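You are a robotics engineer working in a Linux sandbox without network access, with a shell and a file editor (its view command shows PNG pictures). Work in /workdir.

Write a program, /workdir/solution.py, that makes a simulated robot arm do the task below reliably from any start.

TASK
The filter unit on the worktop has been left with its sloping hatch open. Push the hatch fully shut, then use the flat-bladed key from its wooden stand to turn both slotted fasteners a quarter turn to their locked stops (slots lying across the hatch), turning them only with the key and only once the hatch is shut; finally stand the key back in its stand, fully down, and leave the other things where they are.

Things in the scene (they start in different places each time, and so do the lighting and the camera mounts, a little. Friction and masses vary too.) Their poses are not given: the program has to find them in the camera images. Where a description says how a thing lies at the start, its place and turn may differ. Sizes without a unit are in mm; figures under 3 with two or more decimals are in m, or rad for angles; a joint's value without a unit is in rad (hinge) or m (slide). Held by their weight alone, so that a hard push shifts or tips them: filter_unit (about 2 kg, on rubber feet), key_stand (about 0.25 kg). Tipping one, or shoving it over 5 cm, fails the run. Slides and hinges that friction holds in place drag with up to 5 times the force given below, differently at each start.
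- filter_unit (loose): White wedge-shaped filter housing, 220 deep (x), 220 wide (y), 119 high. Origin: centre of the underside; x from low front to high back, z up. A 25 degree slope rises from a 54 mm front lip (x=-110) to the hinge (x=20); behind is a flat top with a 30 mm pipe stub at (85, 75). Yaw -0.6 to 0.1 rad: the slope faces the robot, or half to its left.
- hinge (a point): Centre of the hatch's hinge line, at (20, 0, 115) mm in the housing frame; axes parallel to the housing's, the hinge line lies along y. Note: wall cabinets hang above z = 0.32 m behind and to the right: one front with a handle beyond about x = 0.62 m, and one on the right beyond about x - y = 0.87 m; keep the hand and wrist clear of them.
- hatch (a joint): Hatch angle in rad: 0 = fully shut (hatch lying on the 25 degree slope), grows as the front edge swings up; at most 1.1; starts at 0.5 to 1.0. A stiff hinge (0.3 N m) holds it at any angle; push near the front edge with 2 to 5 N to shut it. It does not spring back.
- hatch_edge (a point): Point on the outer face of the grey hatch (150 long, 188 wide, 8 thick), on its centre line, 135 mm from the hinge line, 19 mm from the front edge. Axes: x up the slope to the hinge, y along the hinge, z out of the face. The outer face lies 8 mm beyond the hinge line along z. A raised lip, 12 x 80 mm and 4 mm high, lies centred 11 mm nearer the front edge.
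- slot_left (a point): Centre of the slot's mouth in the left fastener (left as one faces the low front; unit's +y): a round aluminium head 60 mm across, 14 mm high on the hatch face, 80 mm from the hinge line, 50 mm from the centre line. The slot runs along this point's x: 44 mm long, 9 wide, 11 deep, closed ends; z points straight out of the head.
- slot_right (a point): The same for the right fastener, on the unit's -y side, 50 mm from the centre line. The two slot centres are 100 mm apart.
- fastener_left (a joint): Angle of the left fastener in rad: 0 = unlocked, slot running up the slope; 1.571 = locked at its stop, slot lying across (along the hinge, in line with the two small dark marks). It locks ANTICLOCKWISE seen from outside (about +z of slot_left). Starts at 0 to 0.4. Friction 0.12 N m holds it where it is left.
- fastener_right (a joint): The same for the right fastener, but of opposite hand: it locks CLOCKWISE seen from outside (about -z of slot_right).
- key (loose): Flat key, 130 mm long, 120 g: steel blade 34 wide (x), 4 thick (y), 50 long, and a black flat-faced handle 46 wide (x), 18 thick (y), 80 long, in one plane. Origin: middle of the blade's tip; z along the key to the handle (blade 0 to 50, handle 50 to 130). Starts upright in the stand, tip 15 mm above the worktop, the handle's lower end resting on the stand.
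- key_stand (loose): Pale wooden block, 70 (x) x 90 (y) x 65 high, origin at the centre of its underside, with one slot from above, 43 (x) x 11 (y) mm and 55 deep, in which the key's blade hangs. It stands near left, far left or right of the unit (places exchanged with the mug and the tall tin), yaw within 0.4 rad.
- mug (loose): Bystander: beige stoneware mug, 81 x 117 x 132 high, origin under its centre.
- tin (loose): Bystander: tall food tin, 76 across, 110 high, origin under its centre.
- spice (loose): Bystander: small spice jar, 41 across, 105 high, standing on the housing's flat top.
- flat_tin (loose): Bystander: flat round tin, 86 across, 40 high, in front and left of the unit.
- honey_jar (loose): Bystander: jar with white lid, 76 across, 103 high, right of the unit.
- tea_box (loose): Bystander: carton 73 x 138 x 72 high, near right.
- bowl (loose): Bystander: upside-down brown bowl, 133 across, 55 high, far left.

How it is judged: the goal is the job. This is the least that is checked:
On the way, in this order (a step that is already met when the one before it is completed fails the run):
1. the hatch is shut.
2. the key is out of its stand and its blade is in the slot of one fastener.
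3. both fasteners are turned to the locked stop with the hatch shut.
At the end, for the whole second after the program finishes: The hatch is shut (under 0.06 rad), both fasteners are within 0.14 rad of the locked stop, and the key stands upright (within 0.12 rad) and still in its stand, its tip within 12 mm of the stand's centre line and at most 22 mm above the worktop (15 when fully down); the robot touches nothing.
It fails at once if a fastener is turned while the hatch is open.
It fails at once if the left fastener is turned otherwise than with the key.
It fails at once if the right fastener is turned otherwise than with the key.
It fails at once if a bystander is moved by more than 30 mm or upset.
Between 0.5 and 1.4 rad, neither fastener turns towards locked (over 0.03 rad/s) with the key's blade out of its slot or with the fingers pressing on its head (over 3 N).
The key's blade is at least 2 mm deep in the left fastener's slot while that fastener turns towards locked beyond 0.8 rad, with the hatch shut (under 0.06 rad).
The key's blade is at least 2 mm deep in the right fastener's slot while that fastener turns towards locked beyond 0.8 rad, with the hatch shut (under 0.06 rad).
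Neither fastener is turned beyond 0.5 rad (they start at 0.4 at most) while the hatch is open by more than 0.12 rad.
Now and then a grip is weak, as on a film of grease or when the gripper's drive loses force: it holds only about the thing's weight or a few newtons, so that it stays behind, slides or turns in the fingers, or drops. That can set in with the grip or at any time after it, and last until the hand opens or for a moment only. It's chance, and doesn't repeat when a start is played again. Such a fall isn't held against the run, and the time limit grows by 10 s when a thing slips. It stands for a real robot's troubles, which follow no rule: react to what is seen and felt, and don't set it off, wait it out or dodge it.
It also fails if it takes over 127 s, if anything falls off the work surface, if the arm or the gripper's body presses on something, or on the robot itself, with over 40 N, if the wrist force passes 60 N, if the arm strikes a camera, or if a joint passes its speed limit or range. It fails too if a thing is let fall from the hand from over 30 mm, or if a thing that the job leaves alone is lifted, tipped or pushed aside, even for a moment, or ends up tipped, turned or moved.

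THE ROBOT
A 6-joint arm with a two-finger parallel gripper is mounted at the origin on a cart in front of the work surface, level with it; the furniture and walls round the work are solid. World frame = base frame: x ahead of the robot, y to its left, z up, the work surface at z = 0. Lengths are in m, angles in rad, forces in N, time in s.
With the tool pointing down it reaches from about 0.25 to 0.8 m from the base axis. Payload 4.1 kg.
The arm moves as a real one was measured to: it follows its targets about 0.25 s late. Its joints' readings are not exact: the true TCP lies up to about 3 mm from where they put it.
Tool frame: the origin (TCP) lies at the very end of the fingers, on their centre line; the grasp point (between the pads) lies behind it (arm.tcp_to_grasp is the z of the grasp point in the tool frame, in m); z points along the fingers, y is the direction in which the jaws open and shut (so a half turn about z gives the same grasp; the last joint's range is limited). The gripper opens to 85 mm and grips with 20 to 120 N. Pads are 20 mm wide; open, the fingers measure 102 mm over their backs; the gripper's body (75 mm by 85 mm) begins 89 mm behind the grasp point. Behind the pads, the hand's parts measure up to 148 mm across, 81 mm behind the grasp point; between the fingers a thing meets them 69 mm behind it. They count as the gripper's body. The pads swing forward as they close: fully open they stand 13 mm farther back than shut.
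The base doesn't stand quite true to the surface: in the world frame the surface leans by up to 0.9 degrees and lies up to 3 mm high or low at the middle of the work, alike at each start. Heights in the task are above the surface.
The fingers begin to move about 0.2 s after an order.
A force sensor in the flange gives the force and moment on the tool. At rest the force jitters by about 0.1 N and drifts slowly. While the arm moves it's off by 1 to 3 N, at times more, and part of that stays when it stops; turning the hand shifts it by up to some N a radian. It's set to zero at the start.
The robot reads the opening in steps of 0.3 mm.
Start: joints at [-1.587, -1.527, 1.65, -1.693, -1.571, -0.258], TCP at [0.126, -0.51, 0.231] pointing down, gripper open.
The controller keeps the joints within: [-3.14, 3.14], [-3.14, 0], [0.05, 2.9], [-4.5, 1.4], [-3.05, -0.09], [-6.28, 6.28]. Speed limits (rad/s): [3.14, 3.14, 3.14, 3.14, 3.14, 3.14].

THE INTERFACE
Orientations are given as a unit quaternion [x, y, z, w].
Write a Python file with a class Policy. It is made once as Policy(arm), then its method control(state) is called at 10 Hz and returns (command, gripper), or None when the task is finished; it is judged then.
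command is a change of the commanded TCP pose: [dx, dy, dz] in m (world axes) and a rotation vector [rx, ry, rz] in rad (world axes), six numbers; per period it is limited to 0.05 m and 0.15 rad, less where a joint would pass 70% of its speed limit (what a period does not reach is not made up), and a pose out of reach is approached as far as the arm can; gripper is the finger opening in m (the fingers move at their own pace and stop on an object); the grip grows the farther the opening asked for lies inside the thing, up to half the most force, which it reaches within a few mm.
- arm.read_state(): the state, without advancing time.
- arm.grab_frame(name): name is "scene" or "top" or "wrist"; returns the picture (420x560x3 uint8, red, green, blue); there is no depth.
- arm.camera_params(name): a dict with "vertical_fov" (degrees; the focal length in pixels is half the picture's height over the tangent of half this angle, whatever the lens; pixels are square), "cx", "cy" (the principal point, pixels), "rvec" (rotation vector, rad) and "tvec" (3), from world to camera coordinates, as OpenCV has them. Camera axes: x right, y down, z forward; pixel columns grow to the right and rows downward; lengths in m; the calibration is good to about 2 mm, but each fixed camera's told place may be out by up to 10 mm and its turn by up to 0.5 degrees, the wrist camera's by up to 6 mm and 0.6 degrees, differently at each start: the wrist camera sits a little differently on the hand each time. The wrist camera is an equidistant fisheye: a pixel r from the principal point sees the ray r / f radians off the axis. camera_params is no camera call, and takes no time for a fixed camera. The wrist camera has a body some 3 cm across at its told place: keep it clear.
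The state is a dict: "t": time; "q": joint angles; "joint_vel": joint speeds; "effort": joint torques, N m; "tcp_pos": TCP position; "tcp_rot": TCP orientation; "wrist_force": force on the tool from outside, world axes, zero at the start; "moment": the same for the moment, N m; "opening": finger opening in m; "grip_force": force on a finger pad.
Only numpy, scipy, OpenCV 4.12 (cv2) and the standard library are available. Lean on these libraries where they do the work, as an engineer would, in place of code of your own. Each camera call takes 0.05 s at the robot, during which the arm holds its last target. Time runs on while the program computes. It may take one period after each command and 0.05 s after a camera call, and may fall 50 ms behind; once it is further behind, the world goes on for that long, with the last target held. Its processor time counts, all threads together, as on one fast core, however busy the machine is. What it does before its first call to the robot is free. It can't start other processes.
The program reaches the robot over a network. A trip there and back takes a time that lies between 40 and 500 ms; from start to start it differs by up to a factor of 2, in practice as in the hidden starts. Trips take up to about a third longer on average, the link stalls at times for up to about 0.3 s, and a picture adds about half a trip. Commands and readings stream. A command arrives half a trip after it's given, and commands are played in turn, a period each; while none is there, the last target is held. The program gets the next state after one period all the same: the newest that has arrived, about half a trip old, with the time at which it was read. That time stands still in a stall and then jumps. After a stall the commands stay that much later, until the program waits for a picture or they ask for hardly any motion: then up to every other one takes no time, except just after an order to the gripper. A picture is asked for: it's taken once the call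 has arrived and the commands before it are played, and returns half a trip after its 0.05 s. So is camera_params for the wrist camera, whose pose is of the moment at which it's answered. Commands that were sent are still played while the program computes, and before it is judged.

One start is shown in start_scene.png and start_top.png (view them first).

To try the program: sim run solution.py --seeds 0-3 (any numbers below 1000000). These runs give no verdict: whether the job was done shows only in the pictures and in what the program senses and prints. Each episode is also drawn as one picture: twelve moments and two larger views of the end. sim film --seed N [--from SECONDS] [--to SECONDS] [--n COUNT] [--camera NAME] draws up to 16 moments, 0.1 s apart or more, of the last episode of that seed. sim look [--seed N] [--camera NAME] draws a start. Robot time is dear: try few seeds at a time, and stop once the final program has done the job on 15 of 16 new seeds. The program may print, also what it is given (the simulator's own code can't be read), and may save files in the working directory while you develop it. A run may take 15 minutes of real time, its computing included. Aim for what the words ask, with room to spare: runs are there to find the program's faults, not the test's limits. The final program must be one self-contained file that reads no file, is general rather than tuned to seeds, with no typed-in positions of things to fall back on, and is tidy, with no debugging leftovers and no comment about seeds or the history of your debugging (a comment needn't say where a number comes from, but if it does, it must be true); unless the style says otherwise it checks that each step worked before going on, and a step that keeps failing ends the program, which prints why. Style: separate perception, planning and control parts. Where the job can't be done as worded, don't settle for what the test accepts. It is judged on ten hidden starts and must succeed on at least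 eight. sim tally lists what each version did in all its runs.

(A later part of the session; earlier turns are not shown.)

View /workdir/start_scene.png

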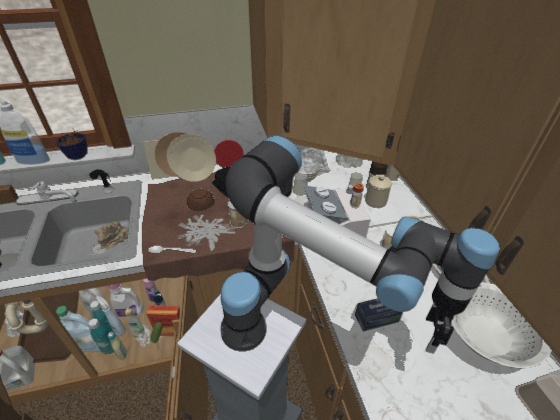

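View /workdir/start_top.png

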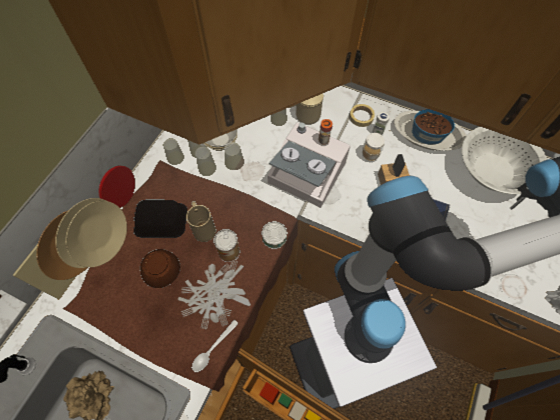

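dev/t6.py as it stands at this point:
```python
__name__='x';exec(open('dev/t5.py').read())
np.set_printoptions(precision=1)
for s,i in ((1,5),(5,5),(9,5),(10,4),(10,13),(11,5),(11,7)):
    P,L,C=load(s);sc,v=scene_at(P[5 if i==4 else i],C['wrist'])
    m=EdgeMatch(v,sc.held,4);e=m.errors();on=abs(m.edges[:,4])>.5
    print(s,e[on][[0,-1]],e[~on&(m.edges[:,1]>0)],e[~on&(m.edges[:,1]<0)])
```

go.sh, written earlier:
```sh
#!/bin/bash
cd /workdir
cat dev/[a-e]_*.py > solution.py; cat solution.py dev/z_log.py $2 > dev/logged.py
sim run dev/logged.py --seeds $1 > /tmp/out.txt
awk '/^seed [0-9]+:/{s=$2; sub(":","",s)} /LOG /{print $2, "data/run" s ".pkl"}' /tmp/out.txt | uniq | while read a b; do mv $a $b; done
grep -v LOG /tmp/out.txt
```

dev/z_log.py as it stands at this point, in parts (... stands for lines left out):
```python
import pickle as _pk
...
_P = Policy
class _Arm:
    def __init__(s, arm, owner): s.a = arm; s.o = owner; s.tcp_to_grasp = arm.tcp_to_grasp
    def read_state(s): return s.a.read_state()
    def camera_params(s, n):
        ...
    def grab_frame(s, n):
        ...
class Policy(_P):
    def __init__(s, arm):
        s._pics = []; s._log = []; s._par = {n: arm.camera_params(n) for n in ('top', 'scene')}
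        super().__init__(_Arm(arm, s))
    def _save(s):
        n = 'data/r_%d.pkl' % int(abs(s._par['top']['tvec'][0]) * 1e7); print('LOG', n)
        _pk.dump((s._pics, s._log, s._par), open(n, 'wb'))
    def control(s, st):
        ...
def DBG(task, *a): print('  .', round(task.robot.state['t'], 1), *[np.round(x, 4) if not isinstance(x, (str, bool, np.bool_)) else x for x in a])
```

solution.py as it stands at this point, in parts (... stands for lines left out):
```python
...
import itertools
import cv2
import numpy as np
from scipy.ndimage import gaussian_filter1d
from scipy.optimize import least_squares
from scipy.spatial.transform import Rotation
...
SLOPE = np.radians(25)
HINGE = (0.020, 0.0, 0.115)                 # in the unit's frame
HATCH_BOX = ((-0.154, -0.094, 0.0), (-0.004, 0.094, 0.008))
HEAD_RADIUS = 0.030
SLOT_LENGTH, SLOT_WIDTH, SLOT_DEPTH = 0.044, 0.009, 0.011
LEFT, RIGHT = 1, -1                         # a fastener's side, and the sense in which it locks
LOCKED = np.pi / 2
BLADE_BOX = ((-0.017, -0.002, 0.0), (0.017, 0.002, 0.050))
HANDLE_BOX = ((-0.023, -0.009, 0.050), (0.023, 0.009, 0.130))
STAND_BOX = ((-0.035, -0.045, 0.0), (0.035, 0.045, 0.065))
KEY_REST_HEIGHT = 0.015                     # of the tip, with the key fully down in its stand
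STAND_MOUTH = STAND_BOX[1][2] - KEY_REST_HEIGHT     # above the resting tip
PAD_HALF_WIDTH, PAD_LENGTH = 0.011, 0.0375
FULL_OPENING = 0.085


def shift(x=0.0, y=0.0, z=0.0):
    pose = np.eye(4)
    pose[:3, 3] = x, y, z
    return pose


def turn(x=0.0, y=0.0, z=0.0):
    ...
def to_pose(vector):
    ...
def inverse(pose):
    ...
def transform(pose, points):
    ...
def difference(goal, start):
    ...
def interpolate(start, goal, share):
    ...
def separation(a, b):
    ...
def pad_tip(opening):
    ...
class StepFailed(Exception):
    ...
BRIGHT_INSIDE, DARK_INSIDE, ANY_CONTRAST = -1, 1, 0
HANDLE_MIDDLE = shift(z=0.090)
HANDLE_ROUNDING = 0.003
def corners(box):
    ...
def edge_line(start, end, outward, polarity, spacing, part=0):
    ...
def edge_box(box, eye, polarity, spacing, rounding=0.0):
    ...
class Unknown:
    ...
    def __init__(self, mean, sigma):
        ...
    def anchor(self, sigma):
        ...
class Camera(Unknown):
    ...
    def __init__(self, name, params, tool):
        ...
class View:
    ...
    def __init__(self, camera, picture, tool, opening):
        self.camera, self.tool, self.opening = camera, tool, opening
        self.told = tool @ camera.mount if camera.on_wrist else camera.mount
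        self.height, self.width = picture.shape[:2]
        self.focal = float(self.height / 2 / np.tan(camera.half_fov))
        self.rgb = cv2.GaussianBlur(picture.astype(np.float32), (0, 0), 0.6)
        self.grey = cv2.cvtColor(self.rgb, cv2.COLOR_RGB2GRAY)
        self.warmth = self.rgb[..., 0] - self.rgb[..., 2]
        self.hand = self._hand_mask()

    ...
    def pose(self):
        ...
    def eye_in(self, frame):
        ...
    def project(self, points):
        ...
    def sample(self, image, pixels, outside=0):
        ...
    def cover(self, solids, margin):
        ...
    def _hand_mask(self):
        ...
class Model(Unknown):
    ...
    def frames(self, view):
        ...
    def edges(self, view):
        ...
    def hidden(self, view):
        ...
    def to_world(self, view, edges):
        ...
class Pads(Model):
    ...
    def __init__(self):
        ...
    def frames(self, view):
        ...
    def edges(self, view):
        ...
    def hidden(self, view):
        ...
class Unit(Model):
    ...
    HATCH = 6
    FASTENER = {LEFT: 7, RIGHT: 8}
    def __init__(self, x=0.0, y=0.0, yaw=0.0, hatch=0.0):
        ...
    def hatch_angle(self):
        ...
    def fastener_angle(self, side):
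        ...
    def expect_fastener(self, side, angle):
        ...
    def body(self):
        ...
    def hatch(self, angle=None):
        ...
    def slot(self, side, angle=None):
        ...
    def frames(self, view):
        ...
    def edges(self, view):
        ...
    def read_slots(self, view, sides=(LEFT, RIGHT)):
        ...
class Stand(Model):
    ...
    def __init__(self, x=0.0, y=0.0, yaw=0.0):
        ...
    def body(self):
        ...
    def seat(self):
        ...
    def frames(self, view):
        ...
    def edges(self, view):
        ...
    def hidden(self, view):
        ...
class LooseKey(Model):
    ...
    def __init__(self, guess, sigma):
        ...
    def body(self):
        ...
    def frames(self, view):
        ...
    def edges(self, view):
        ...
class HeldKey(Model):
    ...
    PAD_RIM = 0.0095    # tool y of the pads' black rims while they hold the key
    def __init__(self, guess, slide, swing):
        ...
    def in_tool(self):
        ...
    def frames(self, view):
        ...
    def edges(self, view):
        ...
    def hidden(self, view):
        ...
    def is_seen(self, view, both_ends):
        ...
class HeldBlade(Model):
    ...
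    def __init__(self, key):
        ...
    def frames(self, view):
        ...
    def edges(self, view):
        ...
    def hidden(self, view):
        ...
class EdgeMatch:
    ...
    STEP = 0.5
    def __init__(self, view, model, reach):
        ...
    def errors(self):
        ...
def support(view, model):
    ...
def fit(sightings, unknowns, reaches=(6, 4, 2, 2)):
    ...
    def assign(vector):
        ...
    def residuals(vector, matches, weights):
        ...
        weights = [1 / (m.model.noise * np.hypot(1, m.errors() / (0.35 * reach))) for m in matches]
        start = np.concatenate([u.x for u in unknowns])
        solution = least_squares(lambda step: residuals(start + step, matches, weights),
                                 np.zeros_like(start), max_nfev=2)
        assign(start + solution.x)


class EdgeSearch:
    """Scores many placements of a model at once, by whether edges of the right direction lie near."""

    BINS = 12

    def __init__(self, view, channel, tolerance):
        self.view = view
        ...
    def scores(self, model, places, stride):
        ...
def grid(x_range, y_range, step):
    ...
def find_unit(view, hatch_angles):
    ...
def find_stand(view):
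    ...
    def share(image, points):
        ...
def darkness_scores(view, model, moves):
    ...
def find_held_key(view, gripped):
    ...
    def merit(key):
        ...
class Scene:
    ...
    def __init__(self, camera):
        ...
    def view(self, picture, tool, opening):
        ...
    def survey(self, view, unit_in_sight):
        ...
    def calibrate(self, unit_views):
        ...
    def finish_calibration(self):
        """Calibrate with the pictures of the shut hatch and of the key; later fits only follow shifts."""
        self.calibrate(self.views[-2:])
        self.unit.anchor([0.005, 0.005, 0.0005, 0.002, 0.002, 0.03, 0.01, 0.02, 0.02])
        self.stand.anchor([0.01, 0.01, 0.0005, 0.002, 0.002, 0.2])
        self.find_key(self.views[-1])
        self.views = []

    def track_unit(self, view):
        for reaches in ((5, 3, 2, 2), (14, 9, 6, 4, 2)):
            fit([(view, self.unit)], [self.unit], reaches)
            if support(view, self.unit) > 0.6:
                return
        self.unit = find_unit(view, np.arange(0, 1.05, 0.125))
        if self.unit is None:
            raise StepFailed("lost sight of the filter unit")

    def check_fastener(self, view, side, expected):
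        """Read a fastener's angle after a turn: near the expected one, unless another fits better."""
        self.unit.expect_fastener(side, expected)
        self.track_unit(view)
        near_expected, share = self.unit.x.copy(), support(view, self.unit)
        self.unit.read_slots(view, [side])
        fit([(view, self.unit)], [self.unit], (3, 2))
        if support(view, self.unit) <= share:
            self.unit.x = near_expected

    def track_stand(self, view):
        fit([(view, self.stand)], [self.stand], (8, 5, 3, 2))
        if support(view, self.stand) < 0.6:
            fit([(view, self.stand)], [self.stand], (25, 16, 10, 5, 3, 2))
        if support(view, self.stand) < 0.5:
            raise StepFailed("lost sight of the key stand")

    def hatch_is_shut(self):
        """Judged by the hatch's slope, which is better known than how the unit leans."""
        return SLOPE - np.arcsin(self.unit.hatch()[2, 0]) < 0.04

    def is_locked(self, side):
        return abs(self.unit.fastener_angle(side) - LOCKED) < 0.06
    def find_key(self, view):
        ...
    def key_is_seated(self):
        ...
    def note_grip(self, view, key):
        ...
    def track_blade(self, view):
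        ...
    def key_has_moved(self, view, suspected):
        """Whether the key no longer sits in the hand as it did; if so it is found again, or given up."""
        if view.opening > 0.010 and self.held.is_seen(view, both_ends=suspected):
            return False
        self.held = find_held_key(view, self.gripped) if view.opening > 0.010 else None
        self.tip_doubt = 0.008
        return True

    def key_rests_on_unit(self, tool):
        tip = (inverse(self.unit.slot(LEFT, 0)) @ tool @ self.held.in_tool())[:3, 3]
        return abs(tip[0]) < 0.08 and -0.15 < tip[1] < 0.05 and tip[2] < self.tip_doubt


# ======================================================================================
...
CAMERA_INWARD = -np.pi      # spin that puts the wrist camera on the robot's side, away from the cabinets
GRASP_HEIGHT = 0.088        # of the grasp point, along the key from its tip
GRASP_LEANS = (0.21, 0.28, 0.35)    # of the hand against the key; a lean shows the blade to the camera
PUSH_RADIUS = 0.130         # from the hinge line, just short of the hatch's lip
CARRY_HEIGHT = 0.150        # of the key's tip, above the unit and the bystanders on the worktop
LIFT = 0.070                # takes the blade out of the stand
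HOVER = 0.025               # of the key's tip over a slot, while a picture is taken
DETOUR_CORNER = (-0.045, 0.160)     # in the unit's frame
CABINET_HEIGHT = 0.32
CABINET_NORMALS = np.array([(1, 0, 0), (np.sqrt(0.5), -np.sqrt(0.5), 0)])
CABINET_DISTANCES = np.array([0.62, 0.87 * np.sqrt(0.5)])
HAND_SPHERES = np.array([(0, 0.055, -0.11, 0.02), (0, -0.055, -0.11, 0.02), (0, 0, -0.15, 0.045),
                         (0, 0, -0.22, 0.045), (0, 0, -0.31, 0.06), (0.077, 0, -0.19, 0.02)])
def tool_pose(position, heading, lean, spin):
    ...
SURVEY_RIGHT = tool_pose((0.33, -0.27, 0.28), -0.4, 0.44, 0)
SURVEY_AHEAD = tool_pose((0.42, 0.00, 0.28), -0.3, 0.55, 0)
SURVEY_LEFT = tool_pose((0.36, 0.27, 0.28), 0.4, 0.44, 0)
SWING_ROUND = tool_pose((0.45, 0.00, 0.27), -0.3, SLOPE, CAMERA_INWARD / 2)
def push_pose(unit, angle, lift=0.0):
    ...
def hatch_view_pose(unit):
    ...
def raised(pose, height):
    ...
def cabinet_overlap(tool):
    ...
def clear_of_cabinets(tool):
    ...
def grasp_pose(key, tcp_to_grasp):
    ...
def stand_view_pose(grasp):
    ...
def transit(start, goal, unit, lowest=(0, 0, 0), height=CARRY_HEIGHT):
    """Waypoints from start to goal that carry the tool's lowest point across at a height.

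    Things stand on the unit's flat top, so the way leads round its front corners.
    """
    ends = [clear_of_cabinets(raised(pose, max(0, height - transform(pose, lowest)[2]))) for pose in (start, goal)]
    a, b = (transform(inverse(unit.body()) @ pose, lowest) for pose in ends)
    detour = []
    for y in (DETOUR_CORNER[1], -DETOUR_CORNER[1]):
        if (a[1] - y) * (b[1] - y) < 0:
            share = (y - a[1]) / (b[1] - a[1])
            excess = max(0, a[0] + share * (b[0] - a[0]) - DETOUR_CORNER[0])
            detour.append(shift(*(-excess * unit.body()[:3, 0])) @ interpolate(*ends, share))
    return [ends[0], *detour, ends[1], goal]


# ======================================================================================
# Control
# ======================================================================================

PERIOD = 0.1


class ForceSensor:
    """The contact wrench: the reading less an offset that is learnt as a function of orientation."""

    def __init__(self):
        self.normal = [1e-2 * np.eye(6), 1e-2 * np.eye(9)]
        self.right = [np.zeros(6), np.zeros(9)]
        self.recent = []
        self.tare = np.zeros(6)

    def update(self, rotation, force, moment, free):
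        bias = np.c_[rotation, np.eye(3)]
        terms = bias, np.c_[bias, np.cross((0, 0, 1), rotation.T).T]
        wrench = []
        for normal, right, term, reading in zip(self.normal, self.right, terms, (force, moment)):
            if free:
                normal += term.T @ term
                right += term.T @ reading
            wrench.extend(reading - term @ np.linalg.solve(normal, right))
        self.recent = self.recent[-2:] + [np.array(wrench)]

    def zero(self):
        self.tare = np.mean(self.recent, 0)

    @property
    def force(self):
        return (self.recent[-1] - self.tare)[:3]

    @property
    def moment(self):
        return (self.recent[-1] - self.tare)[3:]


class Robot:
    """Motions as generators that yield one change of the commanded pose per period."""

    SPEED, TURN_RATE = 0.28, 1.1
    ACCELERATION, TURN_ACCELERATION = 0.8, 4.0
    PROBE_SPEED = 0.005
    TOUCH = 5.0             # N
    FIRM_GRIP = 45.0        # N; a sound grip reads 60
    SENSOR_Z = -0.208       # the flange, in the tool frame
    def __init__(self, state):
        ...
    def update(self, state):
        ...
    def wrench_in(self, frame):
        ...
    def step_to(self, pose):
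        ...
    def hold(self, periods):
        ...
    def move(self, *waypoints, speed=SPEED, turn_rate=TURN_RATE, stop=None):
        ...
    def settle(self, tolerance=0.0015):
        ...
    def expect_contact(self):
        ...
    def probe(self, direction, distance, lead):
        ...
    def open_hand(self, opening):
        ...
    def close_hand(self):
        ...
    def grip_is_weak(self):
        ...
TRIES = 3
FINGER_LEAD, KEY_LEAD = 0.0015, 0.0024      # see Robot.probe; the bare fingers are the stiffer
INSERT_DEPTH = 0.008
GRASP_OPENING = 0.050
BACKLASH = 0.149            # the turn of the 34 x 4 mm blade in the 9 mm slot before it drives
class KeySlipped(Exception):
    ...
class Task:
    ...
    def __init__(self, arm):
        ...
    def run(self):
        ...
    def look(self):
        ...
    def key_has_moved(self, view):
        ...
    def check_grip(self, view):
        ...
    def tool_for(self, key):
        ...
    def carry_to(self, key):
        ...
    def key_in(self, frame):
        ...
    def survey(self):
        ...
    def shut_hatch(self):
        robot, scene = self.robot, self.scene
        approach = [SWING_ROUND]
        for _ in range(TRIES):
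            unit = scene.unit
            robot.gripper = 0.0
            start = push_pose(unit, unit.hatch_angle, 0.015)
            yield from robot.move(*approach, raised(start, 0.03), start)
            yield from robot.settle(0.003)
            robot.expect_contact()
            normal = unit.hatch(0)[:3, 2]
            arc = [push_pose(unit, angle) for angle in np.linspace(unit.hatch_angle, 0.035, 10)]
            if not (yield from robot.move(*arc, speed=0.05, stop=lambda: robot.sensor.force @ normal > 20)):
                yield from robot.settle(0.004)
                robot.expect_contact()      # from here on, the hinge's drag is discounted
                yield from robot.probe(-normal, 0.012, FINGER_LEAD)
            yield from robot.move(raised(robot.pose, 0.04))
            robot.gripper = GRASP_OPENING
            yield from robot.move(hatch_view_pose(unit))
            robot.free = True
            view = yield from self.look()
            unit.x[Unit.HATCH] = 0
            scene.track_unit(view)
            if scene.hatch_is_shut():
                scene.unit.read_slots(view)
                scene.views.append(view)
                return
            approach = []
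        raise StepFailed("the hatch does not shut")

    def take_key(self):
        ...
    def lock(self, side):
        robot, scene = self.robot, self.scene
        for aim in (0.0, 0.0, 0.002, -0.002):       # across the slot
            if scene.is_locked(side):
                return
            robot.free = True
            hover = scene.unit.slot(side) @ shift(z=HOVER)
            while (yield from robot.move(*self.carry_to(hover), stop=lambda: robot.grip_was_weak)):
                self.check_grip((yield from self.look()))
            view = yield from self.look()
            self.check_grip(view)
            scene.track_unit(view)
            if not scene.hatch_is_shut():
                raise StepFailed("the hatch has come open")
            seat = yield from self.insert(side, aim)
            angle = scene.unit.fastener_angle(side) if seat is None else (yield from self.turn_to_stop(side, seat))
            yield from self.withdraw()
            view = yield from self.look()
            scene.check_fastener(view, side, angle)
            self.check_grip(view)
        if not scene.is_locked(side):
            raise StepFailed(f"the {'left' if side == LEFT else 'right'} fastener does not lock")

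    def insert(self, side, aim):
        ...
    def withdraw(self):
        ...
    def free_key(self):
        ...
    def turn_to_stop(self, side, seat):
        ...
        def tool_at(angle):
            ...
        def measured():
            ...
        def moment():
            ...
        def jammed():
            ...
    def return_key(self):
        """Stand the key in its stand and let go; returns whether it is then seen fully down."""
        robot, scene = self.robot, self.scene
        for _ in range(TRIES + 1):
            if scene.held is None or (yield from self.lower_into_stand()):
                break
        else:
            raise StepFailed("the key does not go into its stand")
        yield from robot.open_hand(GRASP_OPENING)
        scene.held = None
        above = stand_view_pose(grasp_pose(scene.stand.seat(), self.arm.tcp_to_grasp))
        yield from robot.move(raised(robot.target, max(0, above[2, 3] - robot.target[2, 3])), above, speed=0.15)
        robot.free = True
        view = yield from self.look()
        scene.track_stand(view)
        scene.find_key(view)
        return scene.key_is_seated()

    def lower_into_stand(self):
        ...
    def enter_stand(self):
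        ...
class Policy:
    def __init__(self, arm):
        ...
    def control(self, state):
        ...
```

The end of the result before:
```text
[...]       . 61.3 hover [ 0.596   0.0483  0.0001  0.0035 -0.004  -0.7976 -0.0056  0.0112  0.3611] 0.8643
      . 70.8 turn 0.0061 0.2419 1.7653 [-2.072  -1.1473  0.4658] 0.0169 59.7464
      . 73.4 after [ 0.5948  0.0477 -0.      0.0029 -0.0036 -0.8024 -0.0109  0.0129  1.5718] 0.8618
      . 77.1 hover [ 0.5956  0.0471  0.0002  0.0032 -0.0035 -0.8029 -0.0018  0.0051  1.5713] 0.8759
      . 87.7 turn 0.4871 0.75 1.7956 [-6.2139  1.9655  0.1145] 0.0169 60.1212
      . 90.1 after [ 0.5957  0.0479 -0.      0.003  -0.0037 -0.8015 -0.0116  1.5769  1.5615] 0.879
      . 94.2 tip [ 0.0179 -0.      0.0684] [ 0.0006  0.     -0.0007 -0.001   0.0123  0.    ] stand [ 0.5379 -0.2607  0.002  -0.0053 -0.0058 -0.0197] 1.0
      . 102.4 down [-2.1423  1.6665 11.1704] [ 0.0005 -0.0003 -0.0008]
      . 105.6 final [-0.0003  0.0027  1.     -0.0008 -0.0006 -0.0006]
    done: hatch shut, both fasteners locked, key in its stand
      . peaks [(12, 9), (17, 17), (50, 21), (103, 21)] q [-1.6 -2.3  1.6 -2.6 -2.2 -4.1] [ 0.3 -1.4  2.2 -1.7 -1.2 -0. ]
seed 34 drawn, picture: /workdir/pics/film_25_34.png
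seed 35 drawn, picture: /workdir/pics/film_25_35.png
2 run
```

```bash
cd /workdir; cat > dev/t6.py <<'E'
__name__='x';exec(open('dev/t5.py').read())
np.set_printoptions(precision=1)
P,L,C=load(35);ims=[]
for p in P:
    if 'held' not in p['snap']: continue
    sc,v=scene_at(p,C['wrist'])
    m=EdgeMatch(v,sc.held,4);e=m.errors();on=abs(m.edges[:,4])>.5
    print(round(p['st']['t']),e[on],e[~on].mean().round(2));ims.append(draw(v,[sc.held],4,False)[640:1520,960:1280])
sheet(ims[:6],6)
for s in (1,5,6,7,8,9,11,12,35):
    P,L,C=load(s);g=np.array([l[0]['grip_force'] for l in L if .016<l[0]['opening']<.0171 and l[4]==0]);print(s,np.sort(g)[:5])
E
python3 dev/t6.py
```

View /tmp/a.png

```text
28 [1.4 1.3 0.7 0.8 1.  1.1 0.4 0.4 0.5 0.5 0.5 0.5] 0.18
32 [ 1.3  1.3  1.3  1.4  1.4  1.3  0.7 -0.4 -0.6  0.5  0.6  0.5] 0.19
36 [-0.1 -0.1 -0.2 -0.3 -0.3 -0.2 -0.  -0.1  0.1  0.1  0.1  0.1] 0.03
44 [0.4 0.4 0.3 0.1 0.2 0.2 0.  0.  0.2 0.1 0.1 0.1] -0.05
57 [0.2 0.2 0.1 0.  0.  0.1 0.3 0.3 0.3 0.3 0.2 0.2] 0.01
61 [ 0.3  0.3  0.2  0.2  0.1  0.1 -0.9 -0.4 -0.6  0.4 -0.3 -0.2] 0.05
73 [ 0.2  0.2  0.2  0.2  0.8  0.7  0.   0.  -0.   0.3  0.2  0.2] 0.04
77 [ 0.3  0.2  0.1  0.   0.   0.1 -0.3 -0.4 -0.3  0.3  0.2  0.2] 0.05
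90 [0.3 0.2 0.2 0.2 0.1 0.1 0.4 0.6 0.7 0.7 0.7 0.6] 0.08
94 [0.2 0.2 0.2 0.  0.  0.  0.3 0.3 0.3 0.3 0.2 0.2] 0.02
99 [0.2 0.2 0.1 0.1 0.1 0.1 0.1 0.1 0.1 0.  0.  0. ] -0.03
1 [59. 59. 59. 59. 59.]
5 [59.2 59.2 59.2 59.2 59.2]
6 [59.5 59.5 59.5 59.5 59.5]
7 [59.4 59.4 59.4 59.4 59.4]
8 [59.5 59.5 59.5 59.5 59.5]
9 [ 0.  59.1 59.1 59.1 59.1]
11 [59.5 59.5 59.5 59.5 59.6]
12 [ 0.  59.1 59.1 59.2 59.3]
35 [59.5 59.5 59.6 59.6 59.6]
```

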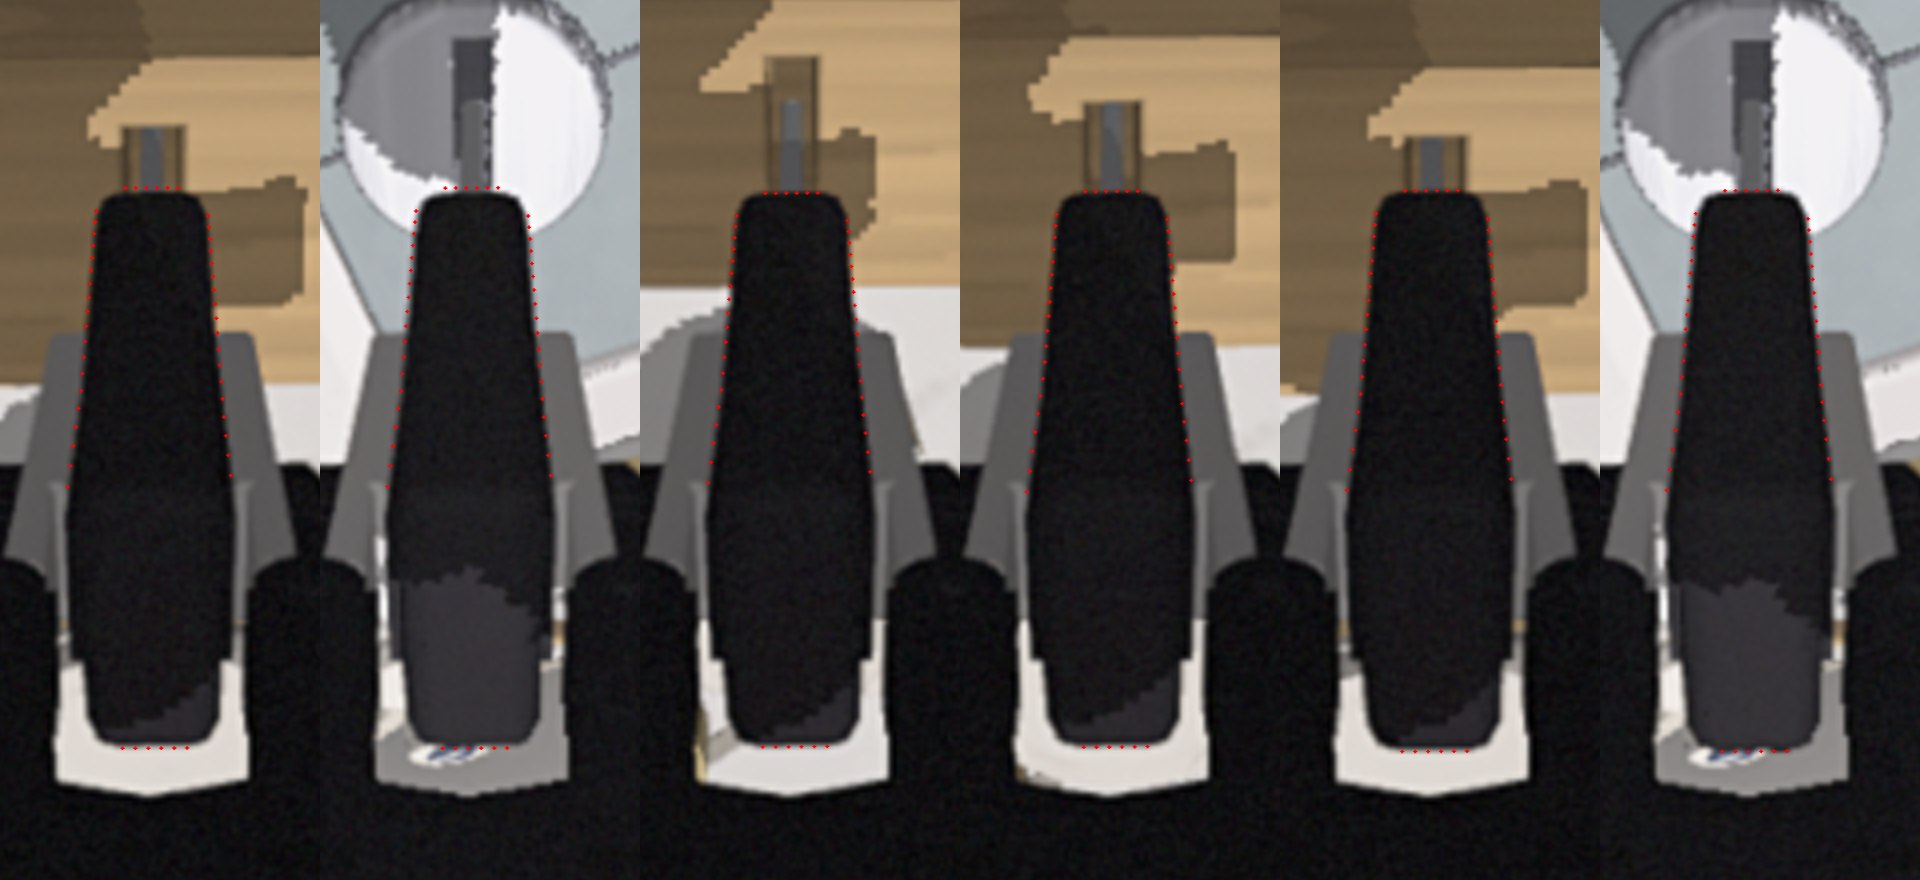

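```bash
cd /workdir; python3 - <<'E'
exec(open('dev/ed.py').read())
f=F('b_perc')
f.between("        if view.opening > 0.010 and self.held.is_seen","    def key_rests",'''        if view.opening < EMPTY_OPENING:
            self.held = None
            return True
        if self.held.is_seen(view, both_ends=suspected):
            return False
        last = self.held.in_tool()
        self.held = HeldKey(last, 0.002, 0.006)
        fit([(view, self.held)], [self.held], (4, 2))
        if self.held.is_seen(view, both_ends=suspected) and separation(self.held.in_tool(), last)[0] < 0.002:
            return False
        self.held, self.tip_doubt = find_held_key(view, self.gripped), 0.006
        return True

''')
F('a_head').sub("FULL_OPENING = 0.085\n","FULL_OPENING = 0.085\nEMPTY_OPENING = 0.010                       # fingers closer than this are not on the handle\n")
F('e_task').sub("view.opening > 0.010","view.opening > EMPTY_OPENING")
F('d_ctrl').sub("FIRM_GRIP = 45.0","FIRM_GRIP = 53.0")
E
cat > dev/y_slack.py <<'E'
_P2 = Policy
class Policy(_P2):
    """test harness: lets the fingers go slack some periods after a step begins"""
    def __init__(s, arm):
        super().__init__(arm); s._n = None; s._over = False
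        f = getattr(s.task, WHEN)
        def g(*a):
            if s._n is None: s._n = 0
            return f(*a)
        setattr(s.task, WHEN, g)
    def control(s, st):
        c = super().control(st)
        if c is None or s._n is None or s._over: return c
        s._n += 1
        if s._n <= DELAY: return c
        if s._n > DELAY + LENGTH or c[1] > 0.02: s._over = True; print('  # firm again', st['t']); return c
        if s._n == DELAY + 1: print('  # slack', st['t'])
        return c[0], SLACK
E
t(){ (echo "WHEN,DELAY,LENGTH,SLACK=$2"; cat dev/y_slack.py) > /tmp/sc.py; dev/go.sh $1-$1 /tmp/sc.py | cut -c1-200 | grep -v ' unit '; }
t 13 "'withdraw',0,999,0.0182"; t 14 "'insert',0,999,0.0182"; t 15 "'turn_to_stop',10,999,0.0182"
```

```text
seed 13: ran (94.89 s, 1.55 s of it while the program computed)
  peaks (forces smoothed over 0.04 s; joint_speed as a share of its limit): {'wrist_N': 29.12, 'joint_speed': 0.49}
  printed:
      . 17.1 shut [-7.7898  2.3739  7.8139] [-0.0011  0.0003 -0.0006]
      . 25.5 grip [ 0.002   0.0001 -0.0011 -0.0009 -0.0008 -0.    ] 0.0169 59.6869 [-0.4914 -0.1504  1.6405]
      . 30.3 hover [ 0.5944 -0.0106  0.001  -0.0013 -0.0001 -0.2201 -0.0156  0.2557  0.0353] 0.9071
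      . 39.6 turn 0.3536 0.5862 1.7756 [-1.39    0.635   2.8345] 0.0169 60.0925
      # slack 40.0667
      . 41.8 moved True True [-0.2006  0.0015 -0.9797  0.0219 -0.0002  0.0955] 0.0181 0.2428
    the key has slipped; taking a new grip
      # firm again 41.3583
      . 44.8 moved False True [-0.2006  0.0015 -0.9797  0.0219 -0.0002  0.0955] 0.0153 59.6397
      . 48.8 tip [ 0.0228 -0.0009  0.0966] [ 0.0005 -0.0003 -0.0013 -0.0034  0.0133  0.0001] stand [ 0.4794 -0.2086  0.0016 -0.0047 -0.0055  0.3576] 1.0
      . 58.3 down [-2.0432  2.8635 12.5189] [ 0.0004 -0.0002 -0.0013]
      . 60.8 final [-0.0007  0.0018  1.     -0.0012  0.0008 -0.0005]
      . 63.8 grip [ 0.0013  0.0001  0.0003 -0.0007 -0.0004 -0.    ] 0.0169 59.4748 [-0.1525  0.375   2.2703]
      . 69.0 hover [ 0.5939 -0.0105  0.0013 -0.0015  0.0004 -0.217  -0.0028  0.2536  1.5715] 0.8417
      . 78.0 turn 0.1115 0.3587 1.7741 [-2.8385  0.6284  1.7701] 0.0169 59.3487
      . 80.3 after [ 0.5941 -0.0099  0.0009 -0.0013 -0.0002 -0.2156 -0.02    1.5755  1.5794] 0.9408
      . 83.4 tip [ 0.0176 -0.      0.0677] [ 0.0003  0.     -0.0003 -0.0006  0.0089 -0.    ] stand [ 0.4797 -0.2086  0.0017 -0.0047 -0.0054  0.357 ] 1.0
      . 90.4 down [-1.394   1.4984  9.7299] [ 0.0002 -0.0002 -0.0005]
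      . 93.4 final [-0.0006  0.0022  1.     -0.0011 -0.0003 -0.0004]
    done: hatch shut, both fasteners locked, key in its stand
      . peaks [(17, 23), (59, 29), (91, 22)] q [-1.6 -2.3  1.6 -2.9 -1.8 -5. ] [-0.2 -1.5  2.5 -1.7 -1.2 -0. ]
seed 13 drawn, picture: /workdir/pics/film_26_13.png
1 run
seed 14: ran (50.66 s, 1.48 s of it while the program computed)
  peaks (forces smoothed over 0.04 s; joint_speed as a share of its limit): {'wrist_N': 20.77, 'joint_speed': 0.44}
  printed:
      . 17.8 shut [-5.137   1.9069  6.0301] [-0.0011  0.0006 -0.0007]
      . 26.2 grip [ 0.0012  0.0002 -0.0007 -0.0006 -0.0001 -0.0001] 0.0169 60.1772 [-0.3346  0.6706  1.5934]
      . 31.1 hover [ 0.6448 -0.0376  0.0015 -0.001   0.     -0.5935 -0.0074  0.3692  0.0845] 0.8623
      # slack 30.5667
      . 42.4 turn 0.003 0.0074 1.8713 [-0.1349  0.2293  0.6668] 0.0181 0.0
      . 45.0 moved True True gone 0.0181 0.0
    the key has slipped; taking a new grip
      # firm again 44.2917
      . 49.2 final none
    stopped: the key is not in its stand
      . peaks [(18, 17)] q [-1.6 -2.3  1.6 -2.8 -2.  -3.4] [-0.1 -1.4  2.3 -1.7 -1.2 -0. ]
seed 14 drawn, picture: /workdir/pics/film_27_14.png
1 run
seed 15: ran (93.02 s, 1.32 s of it while the program computed)
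  peaks (forces smoothed over 0.04 s; joint_speed as a share of its limit): {'wrist_N': 24.73, 'joint_speed': 0.52}
  printed:
      . 16.9 shut [-8.5936  2.0048  8.1   ] [-0.0017  0.0001 -0.0013]
      . 21.9 shut [-6.0136  2.2501  5.6106] [-0.0004  0.     -0.0048]
      . 29.6 grip [ 0.0014  0.0002 -0.0007 -0.0011 -0.0009 -0.0001] 0.0169 59.8478 [-0.1443 -0.2991  1.9444]
      . 34.3 hover [ 0.595  -0.0718  0.0011 -0.0051  0.0014 -0.3089  0.0054  0.2257  0.2512] 0.8112
      # slack 39.6333
      . 44.0 turn 0.4681 0.7274 1.8286 [ 1.3334  1.4122 -1.0889] 0.0181 19.6428
      . 46.1 moved False True [-0.2067  0.0019 -0.9784  0.0165 -0.0005  0.0684] 0.0181 7.9513
    the grip has gone weak; taking a new grip
      . 51.2 moved False True [-0.2067  0.0019 -0.9784  0.0165 -0.0005  0.0684] 0.0181 7.9239
      . 51.2 tip [ 0.0169 -0.0007  0.0683] [-0.0001 -0.      0.0001 -0.0015  0.0024 -0.    ] stand [ 0.4641 -0.3286  0.0033 -0.0006 -0.0058  0.3379] 1.0
      . 59.0 down [ 0.2729 -0.5345  3.2383] [ 0.0001 -0.0002 -0.0045]
      # firm again 59.05
      . 61.5 final [-0.0005  0.004   1.     -0.0007  0.0003 -0.0004]
      . 64.2 grip [ 0.001   0.0001 -0.0003 -0.0011 -0.001  -0.0001] 0.0169 59.6604 [ 0.1646 -0.1617  2.245 ]
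      . 69.2 hover [ 0.5955 -0.0725  0.0009 -0.0056  0.0014 -0.3109  0.0005  0.2232  1.5727] 0.8611
      . 77.6 turn 0.1183 0.3346 1.7656 [-2.3137  1.2976  1.0301] 0.0169 59.4497
      . 79.8 after [ 0.5952 -0.0714  0.0009 -0.0051  0.0012 -0.3105  0.0002  1.566   1.5801] 0.8377
      . 82.8 tip [ 0.0176 -0.      0.068 ] [ 0.0001  0.     -0.0002 -0.0005  0.0025 -0.    ] stand [ 0.4643 -0.3287  0.0028 -0.0006 -0.0057  0.3359] 1.0
      . 89.1 down [-4.0587  2.7804 15.3812] [ 0.0003 -0.0005 -0.0005]
      . 91.6 final [-0.0002  0.003   1.     -0.0008 -0.0004 -0.0002]
    done: hatch shut, both fasteners locked, key in its stand
      . peaks [(17, 20), (22, 24), (89, 25)] q [-1.6 -2.3  1.6 -2.9 -1.8 -5. ] [-0.3 -1.4  2.4 -1.7 -1.2 -0. ]
seed 15 drawn, picture: /workdir/pics/film_28_15.png
1 run
```

```bash
cd /workdir; grep ' unit ' /tmp/out.txt | cut -c1-200; cat > dev/t6.py <<'E'
__name__='x';exec(open('dev/t5.py').read())
P,L,C=load(15);ims=[]
for i in (2,3):
    sc,v=scene_at(P[i],C['wrist']);sc.unit.x[6]=0;sc.track_unit(v);print(sc.unit.x);ims.append(draw(v,[sc.unit],3,False)[100:850,400:1300])
P,L,C=load(14)
ims+=[cv2.resize(gam(p),(900,750)) for p in P[-2:]]
sheet(ims,2)
E
python3 dev/t6.py; sim film --seed 14 --from 31 --to 45 --n 12 --camera wrist
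```

View /tmp/a.png

View /workdir/pics/part_3_14.png

```text
      . 5.7 unit [ 0.5925 -0.0721 -0.0014 -0.0076  0.0026 -0.3102  0.8661  0.2151  0.2528] stand [ 0.4605 -0.3278  0.0019 -0.0023  0.0008  0.3293] 0.9286
      . 19.2 unit [ 0.5966 -0.0727 -0.0031 -0.0047  0.0019 -0.3167  0.0467  0.2376  0.2533] 0.6343 0.047
      . 24.2 unit [ 0.5969 -0.0729  0.0011 -0.0061  0.0018 -0.3162 -0.0087  0.2299  0.2455] 0.8132 -0.0089
      . 26.7 unit [ 0.5953 -0.0722  0.0012 -0.0052  0.0014 -0.3147  0.0069  0.2284  0.2495] stand [ 0.4636 -0.3288  0.0046 -0.0005 -0.0059  0.333 ] cam [0.0037 0.0021 0.0028 0.0138 0.0058 0.0004 0.003
[ 0.597 -0.073 -0.003 -0.005  0.002 -0.317  0.045  0.238  0.253]
[ 0.597 -0.073  0.001 -0.006  0.002 -0.316 -0.009  0.23   0.246]
picture: /workdir/pics/part_3_14.png
```

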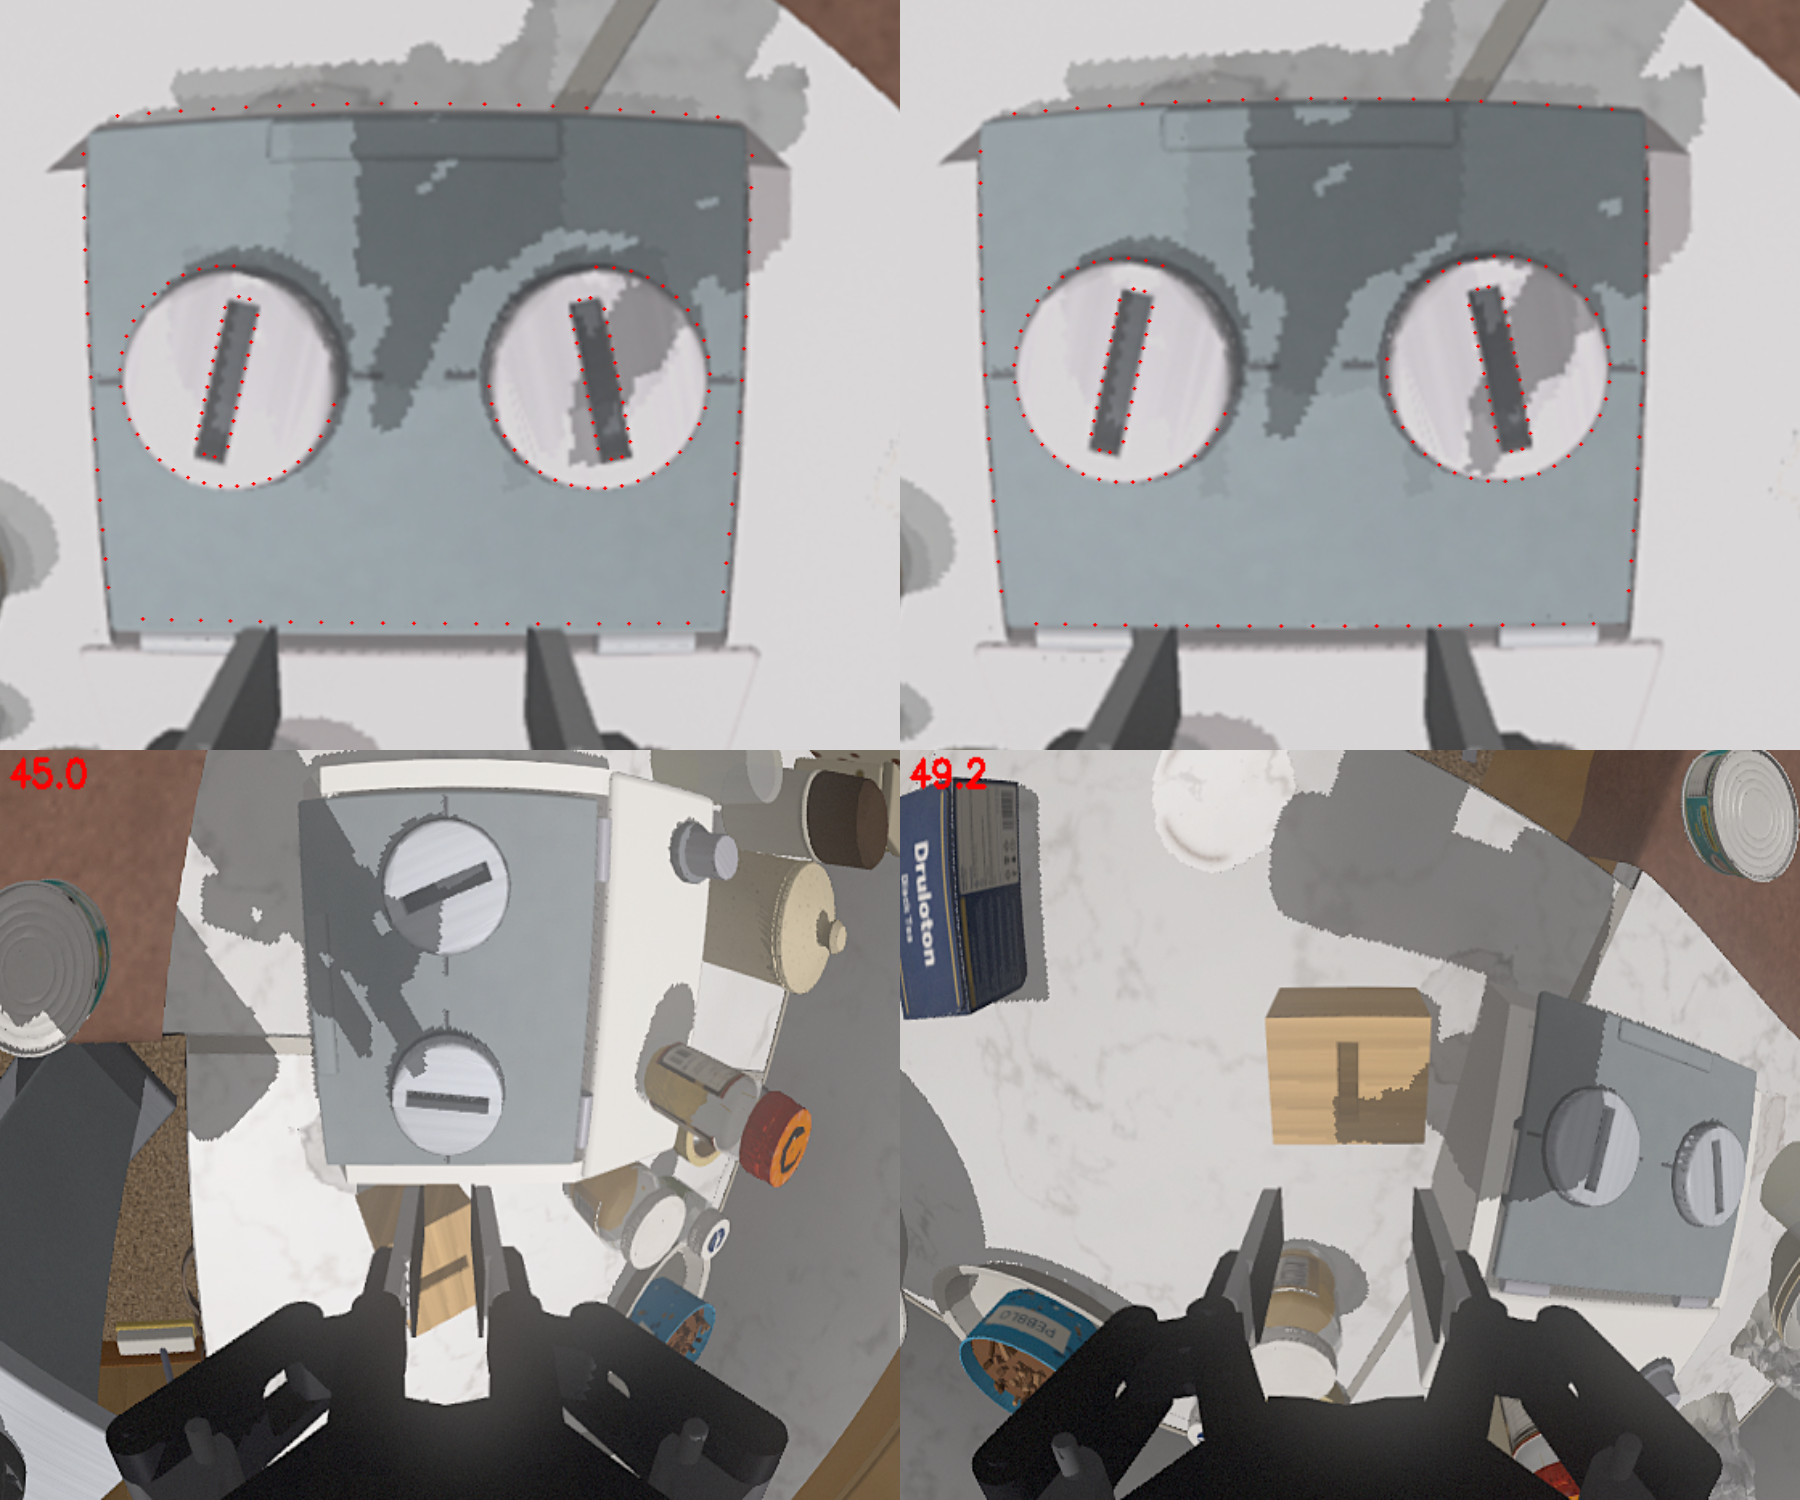

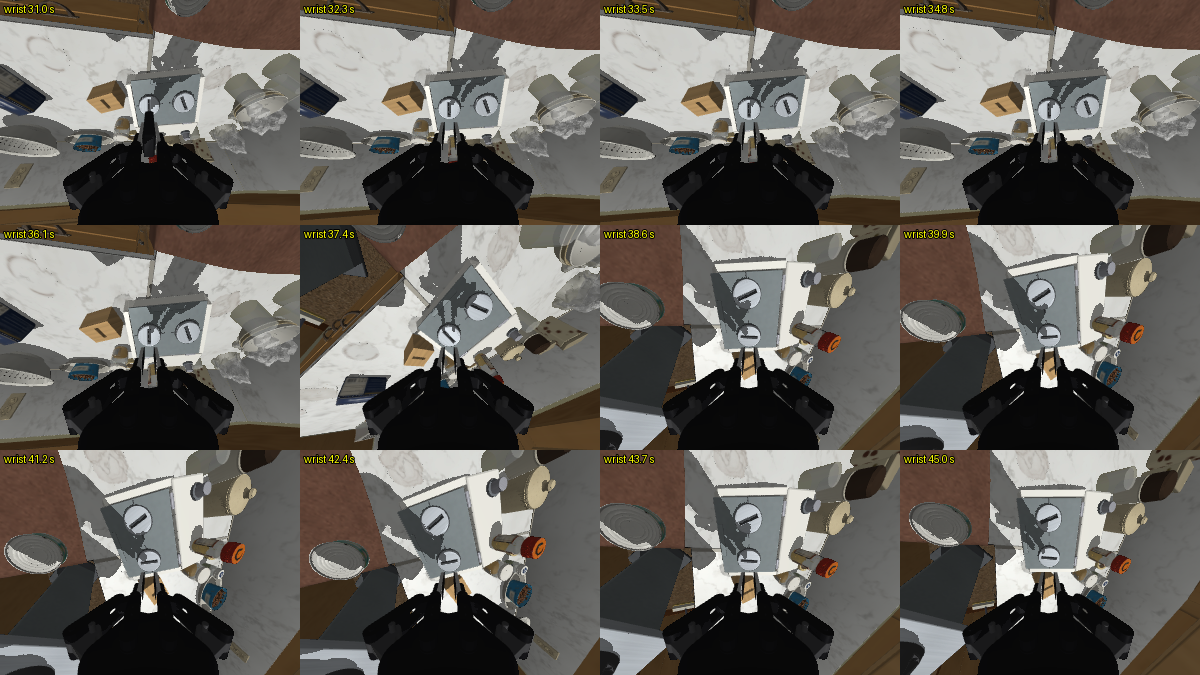

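```bash
cd /workdir; python3 - <<'E'
exec(open('dev/ed.py').read())
f=F('b_perc')
f.between("    def track_unit","    def check_fastener",'''    def track_unit(self, view):
        if track(view, self.unit) < 0.55:
            self.unit = find_unit(view, np.arange(0, 1.05, 0.125))
        if self.unit is None:
            raise StepFailed("lost sight of the filter unit")

''')
f.between("    def track_stand","    def hatch_is_shut",'''    def track_stand(self, view):
        if track(view, self.stand) < 0.5:
            raise StepFailed("lost sight of the key stand")

''')
f.sub("class EdgeSearch:",'''def track(view, model):
    """Refit a model that may have shifted, reaching farther if need be; returns its support."""
    start, results = model.x, []
    for reaches in ((5, 3, 2, 2), (10, 6, 3, 2), (20, 12, 7, 4, 2)):
        model.x = start
        fit([(view, model)], [model], reaches)
        results.append((support(view, model), model.x))
        if results[-1][0] > 0.8:
            break
    share, model.x = max(results, key=lambda result: result[0])
    return share


class EdgeSearch:''')
f.sub("self.warmth = self.rgb[..., 0] - self.rgb[..., 2]","self.yellowness = 2 * (self.rgb[..., 1] - self.rgb[..., 2])")
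f.sub('"warmth"','"yellowness"')
f=F('e_task')
f.sub("""        approach = [SWING_ROUND]
        for _ in range(TRIES):""","""        approach, last_angle = [SWING_ROUND], 0.037
        for _ in range(TRIES):""")
f.sub("unit.hatch_angle, 0.035, 10","unit.hatch_angle, last_angle, 10")
f.sub("            approach = []\n","            approach, last_angle = [], 0.07\n")
f.between("        scene.held = None\n        above","        robot.free = True\n        view = yield from self.look()\n        scene.track_stand",'''        scene.held = None
        above = stand_view_pose(grasp_pose(scene.stand.seat(), self.arm.tcp_to_grasp))
        if separation(robot.target, above)[0] < 0.11:
            path = [raised(robot.target, max(0, above[2, 3] - robot.target[2, 3])), above]
        else:
            path = transit(robot.target, above, scene.unit, height=above[2, 3] + 0.02)
        yield from robot.move(*path, speed=0.15)
''')
f=F('z_log')
f.sub("        super().__init__(_Arm(arm, s))","        s._arm = arm; s._top = arm.grab_frame('top')\n        super().__init__(_Arm(arm, s))")
f.sub("_pk.dump((s._pics, s._log, s._par)","s._pics[0]['top'] = (s._top, s._arm.grab_frame('top'))\n        _pk.dump((s._pics, s._log, s._par)")
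E
cat > dev/t7.py <<'E'
__name__='x';exec(open('dev/t5.py').read())
np.set_printoptions(precision=1)
for s in sys.argv[1:]:
    P,L,C=load(s);sc=Scene(C['wrist']);mk=lambda p:sc.view(p['im'],T(p['st']),p['st']['opening'])
    sc.survey(mk(P[0]),False);a=sc.stand is not None;sc.survey(mk(P[1]),True);sc.calibrate(sc.views)
    v=mk(P[2]);sc.unit.x[6]=0;sh=track(v,sc.unit);h=sc.unit.x[6];sc.unit.read_slots(v);sc.views+=[v,mk(P[4 if s=='15' else 3])];d=sc.views[-1];sc.finish_calibration()
    print(s,a,round(sh,2),round(h,3),sc.unit.x*1e3,sc.stand.x*1e3,round(support(d,sc.stand),2),sc.key_is_seated())
E
OMP_NUM_THREADS=1 python3 dev/t7.py 1 2 3 4 5 6 7 8 9 10 11 12 13 14 15 34 35
cat > /tmp/sc.py <<'E'
def _run(self):
    for pose in (SURVEY_RIGHT, SURVEY_AHEAD, SURVEY_LEFT):
        yield from self.robot.move(pose); yield from self.look()
    yield from self.robot.move(SWING_ROUND, raised(stand_view_pose(grasp_pose(Stand(.47,.36,.3).seat(),-.0188)),.03)); yield from self.look()
Task.run=_run
E
dev/go.sh 16-16 /tmp/sc.py
```

```text
1 True 0.82 -0.008 [ 572.7   -0.3    1.6    1.6   -2.3 -851.8   -4.4  292.4  156.5] [ 383.1 -232.4    3.5   -4.8   -2.6  160.9] 1.0 True
2 True 0.83 0.001 [ 567.9  -28.7    0.6   -4.6    4.4 -787.3   -6.9  290.    78.5] [ 414.6 -343.4    3.2   -4.9   -5.    46.1] 1.0 True
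3 True 0.75 -0.024 [ 597.7    2.6    1.5   -2.5    1.6 -660.7  -11.6  173.2   52.1] [ 503.5 -286.1    3.9   -2.1   -4.3  -15.5] 1.0 True
4 True 0.83 -0.014 [ 596.6   -4.3    0.8    3.8   -4.  -784.5    2.3  149.7  325.6] [ 400.3 -213.2    3.5   -4.6   -2.8  317.1] 1.0 True
5 True 0.85 0.004 [ 590.1   27.4    0.5   -2.8    2.  -654.8    8.8  155.8  163.4] [ 411.1 -179.4    3.    -0.1   -4.7  118.3] 1.0 True
6 True 0.83 -0.005 [ 573.6  -92.9    1.9   -4.4    2.5 -589.9    1.7  252.2  269.5] [ 424.7 -225.     4.1   -2.5   -6.4 -354.1] 1.0 True
7 True 0.85 -0.028 [ 578.5  -58.7    2.5   -2.     0.5 -436.6  -21.3   40.2  203.7] [ 427.5 -212.9    3.8   -1.4   -6.8 -176.2] 1.0 True
8 True 0.87 -0.012 [ 567.4   -4.4    1.    -6.1    4.  -611.3  -10.6  244.7  117.3] [ 351.1 -254.8    2.9   -4.5   -5.8 -392.6] 1.0 True
9 True 0.8 0.002 [ 577.2 -122.2    1.7   -2.4    1.6 -679.5    3.6   52.1  279.3] [ 335.3 -314.9    3.5   -3.2    0.1 -172.8] 1.0 True
10 True 0.83 -0.01 [ 576.7  -57.1    0.7   -1.2    0.7 -587.9   -2.8  106.   332. ] [ 493.3 -362.     4.3   -3.6   -3.8 -193.2] 1.0 True
11 True 0.82 0.009 [ 580.1  -33.4   -0.1   -4.3    2.3 -496.5   12.1  110.6  192.9] [ 455.4 -218.4    3.7   -0.5   -6.1  -30.4] 1.0 True
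12 True 0.85 -0.001 [ 569.1  -76.5    1.2   -3.9    3.1 -721.7    3.6  277.4  127.5] [ 339.2 -412.1    4.2   -0.9   -2.3  152.4] 1.0 True
13 True 0.82 -0.005 [ 594.4  -10.5    1.2   -1.1    0.  -215.3   -8.8  255.9   39.2] [ 479.3 -208.8    3.5   -5.    -5.5  357. ] 1.0 True
14 True 0.8 -0.014 [ 644.3  -37.7    1.8   -1.     0.3 -597.7    0.6  370.1   89.1] [ 494.9 -167.6    3.7   -5.1   -2.9 -382.2] 1.0 True
15 True 0.77 -0.011 [ 595.   -72.     1.6   -5.5    1.4 -311.4    5.7  225.5  254.9] [ 463.6 -328.8    4.7   -0.3   -6.4  333.4] 1.0 True
34 True 0.87 -0.015 [ 593.1  -95.2    1.8    0.    -0.3 -452.1   -5.9    2.7  255. ] [ 336.1 -385.2    3.1   -2.5   -6.1 -372.6] 1.0 True
35 True 0.8 -0.008 [ 595.6   49.     0.4    3.4   -3.6 -790.8    1.3    8.8  364.6] [ 537.3 -260.6    4.3   -5.2   -6.4  -14.2] 1.0 True
seed 16: ran (16.76 s)
  peaks (forces smoothed over 0.04 s; joint_speed as a share of its limit): {'wrist_N': 1.55, 'joint_speed': 0.45}
  printed:
      . peaks [] q [-1.6 -2.3  1.6 -2.2 -1.6 -3. ] [ 0.4 -1.5  2.2 -1.7 -1.2 -0. ]
seed 16 drawn, picture: /workdir/pics/film_29_16.png
1 run
```

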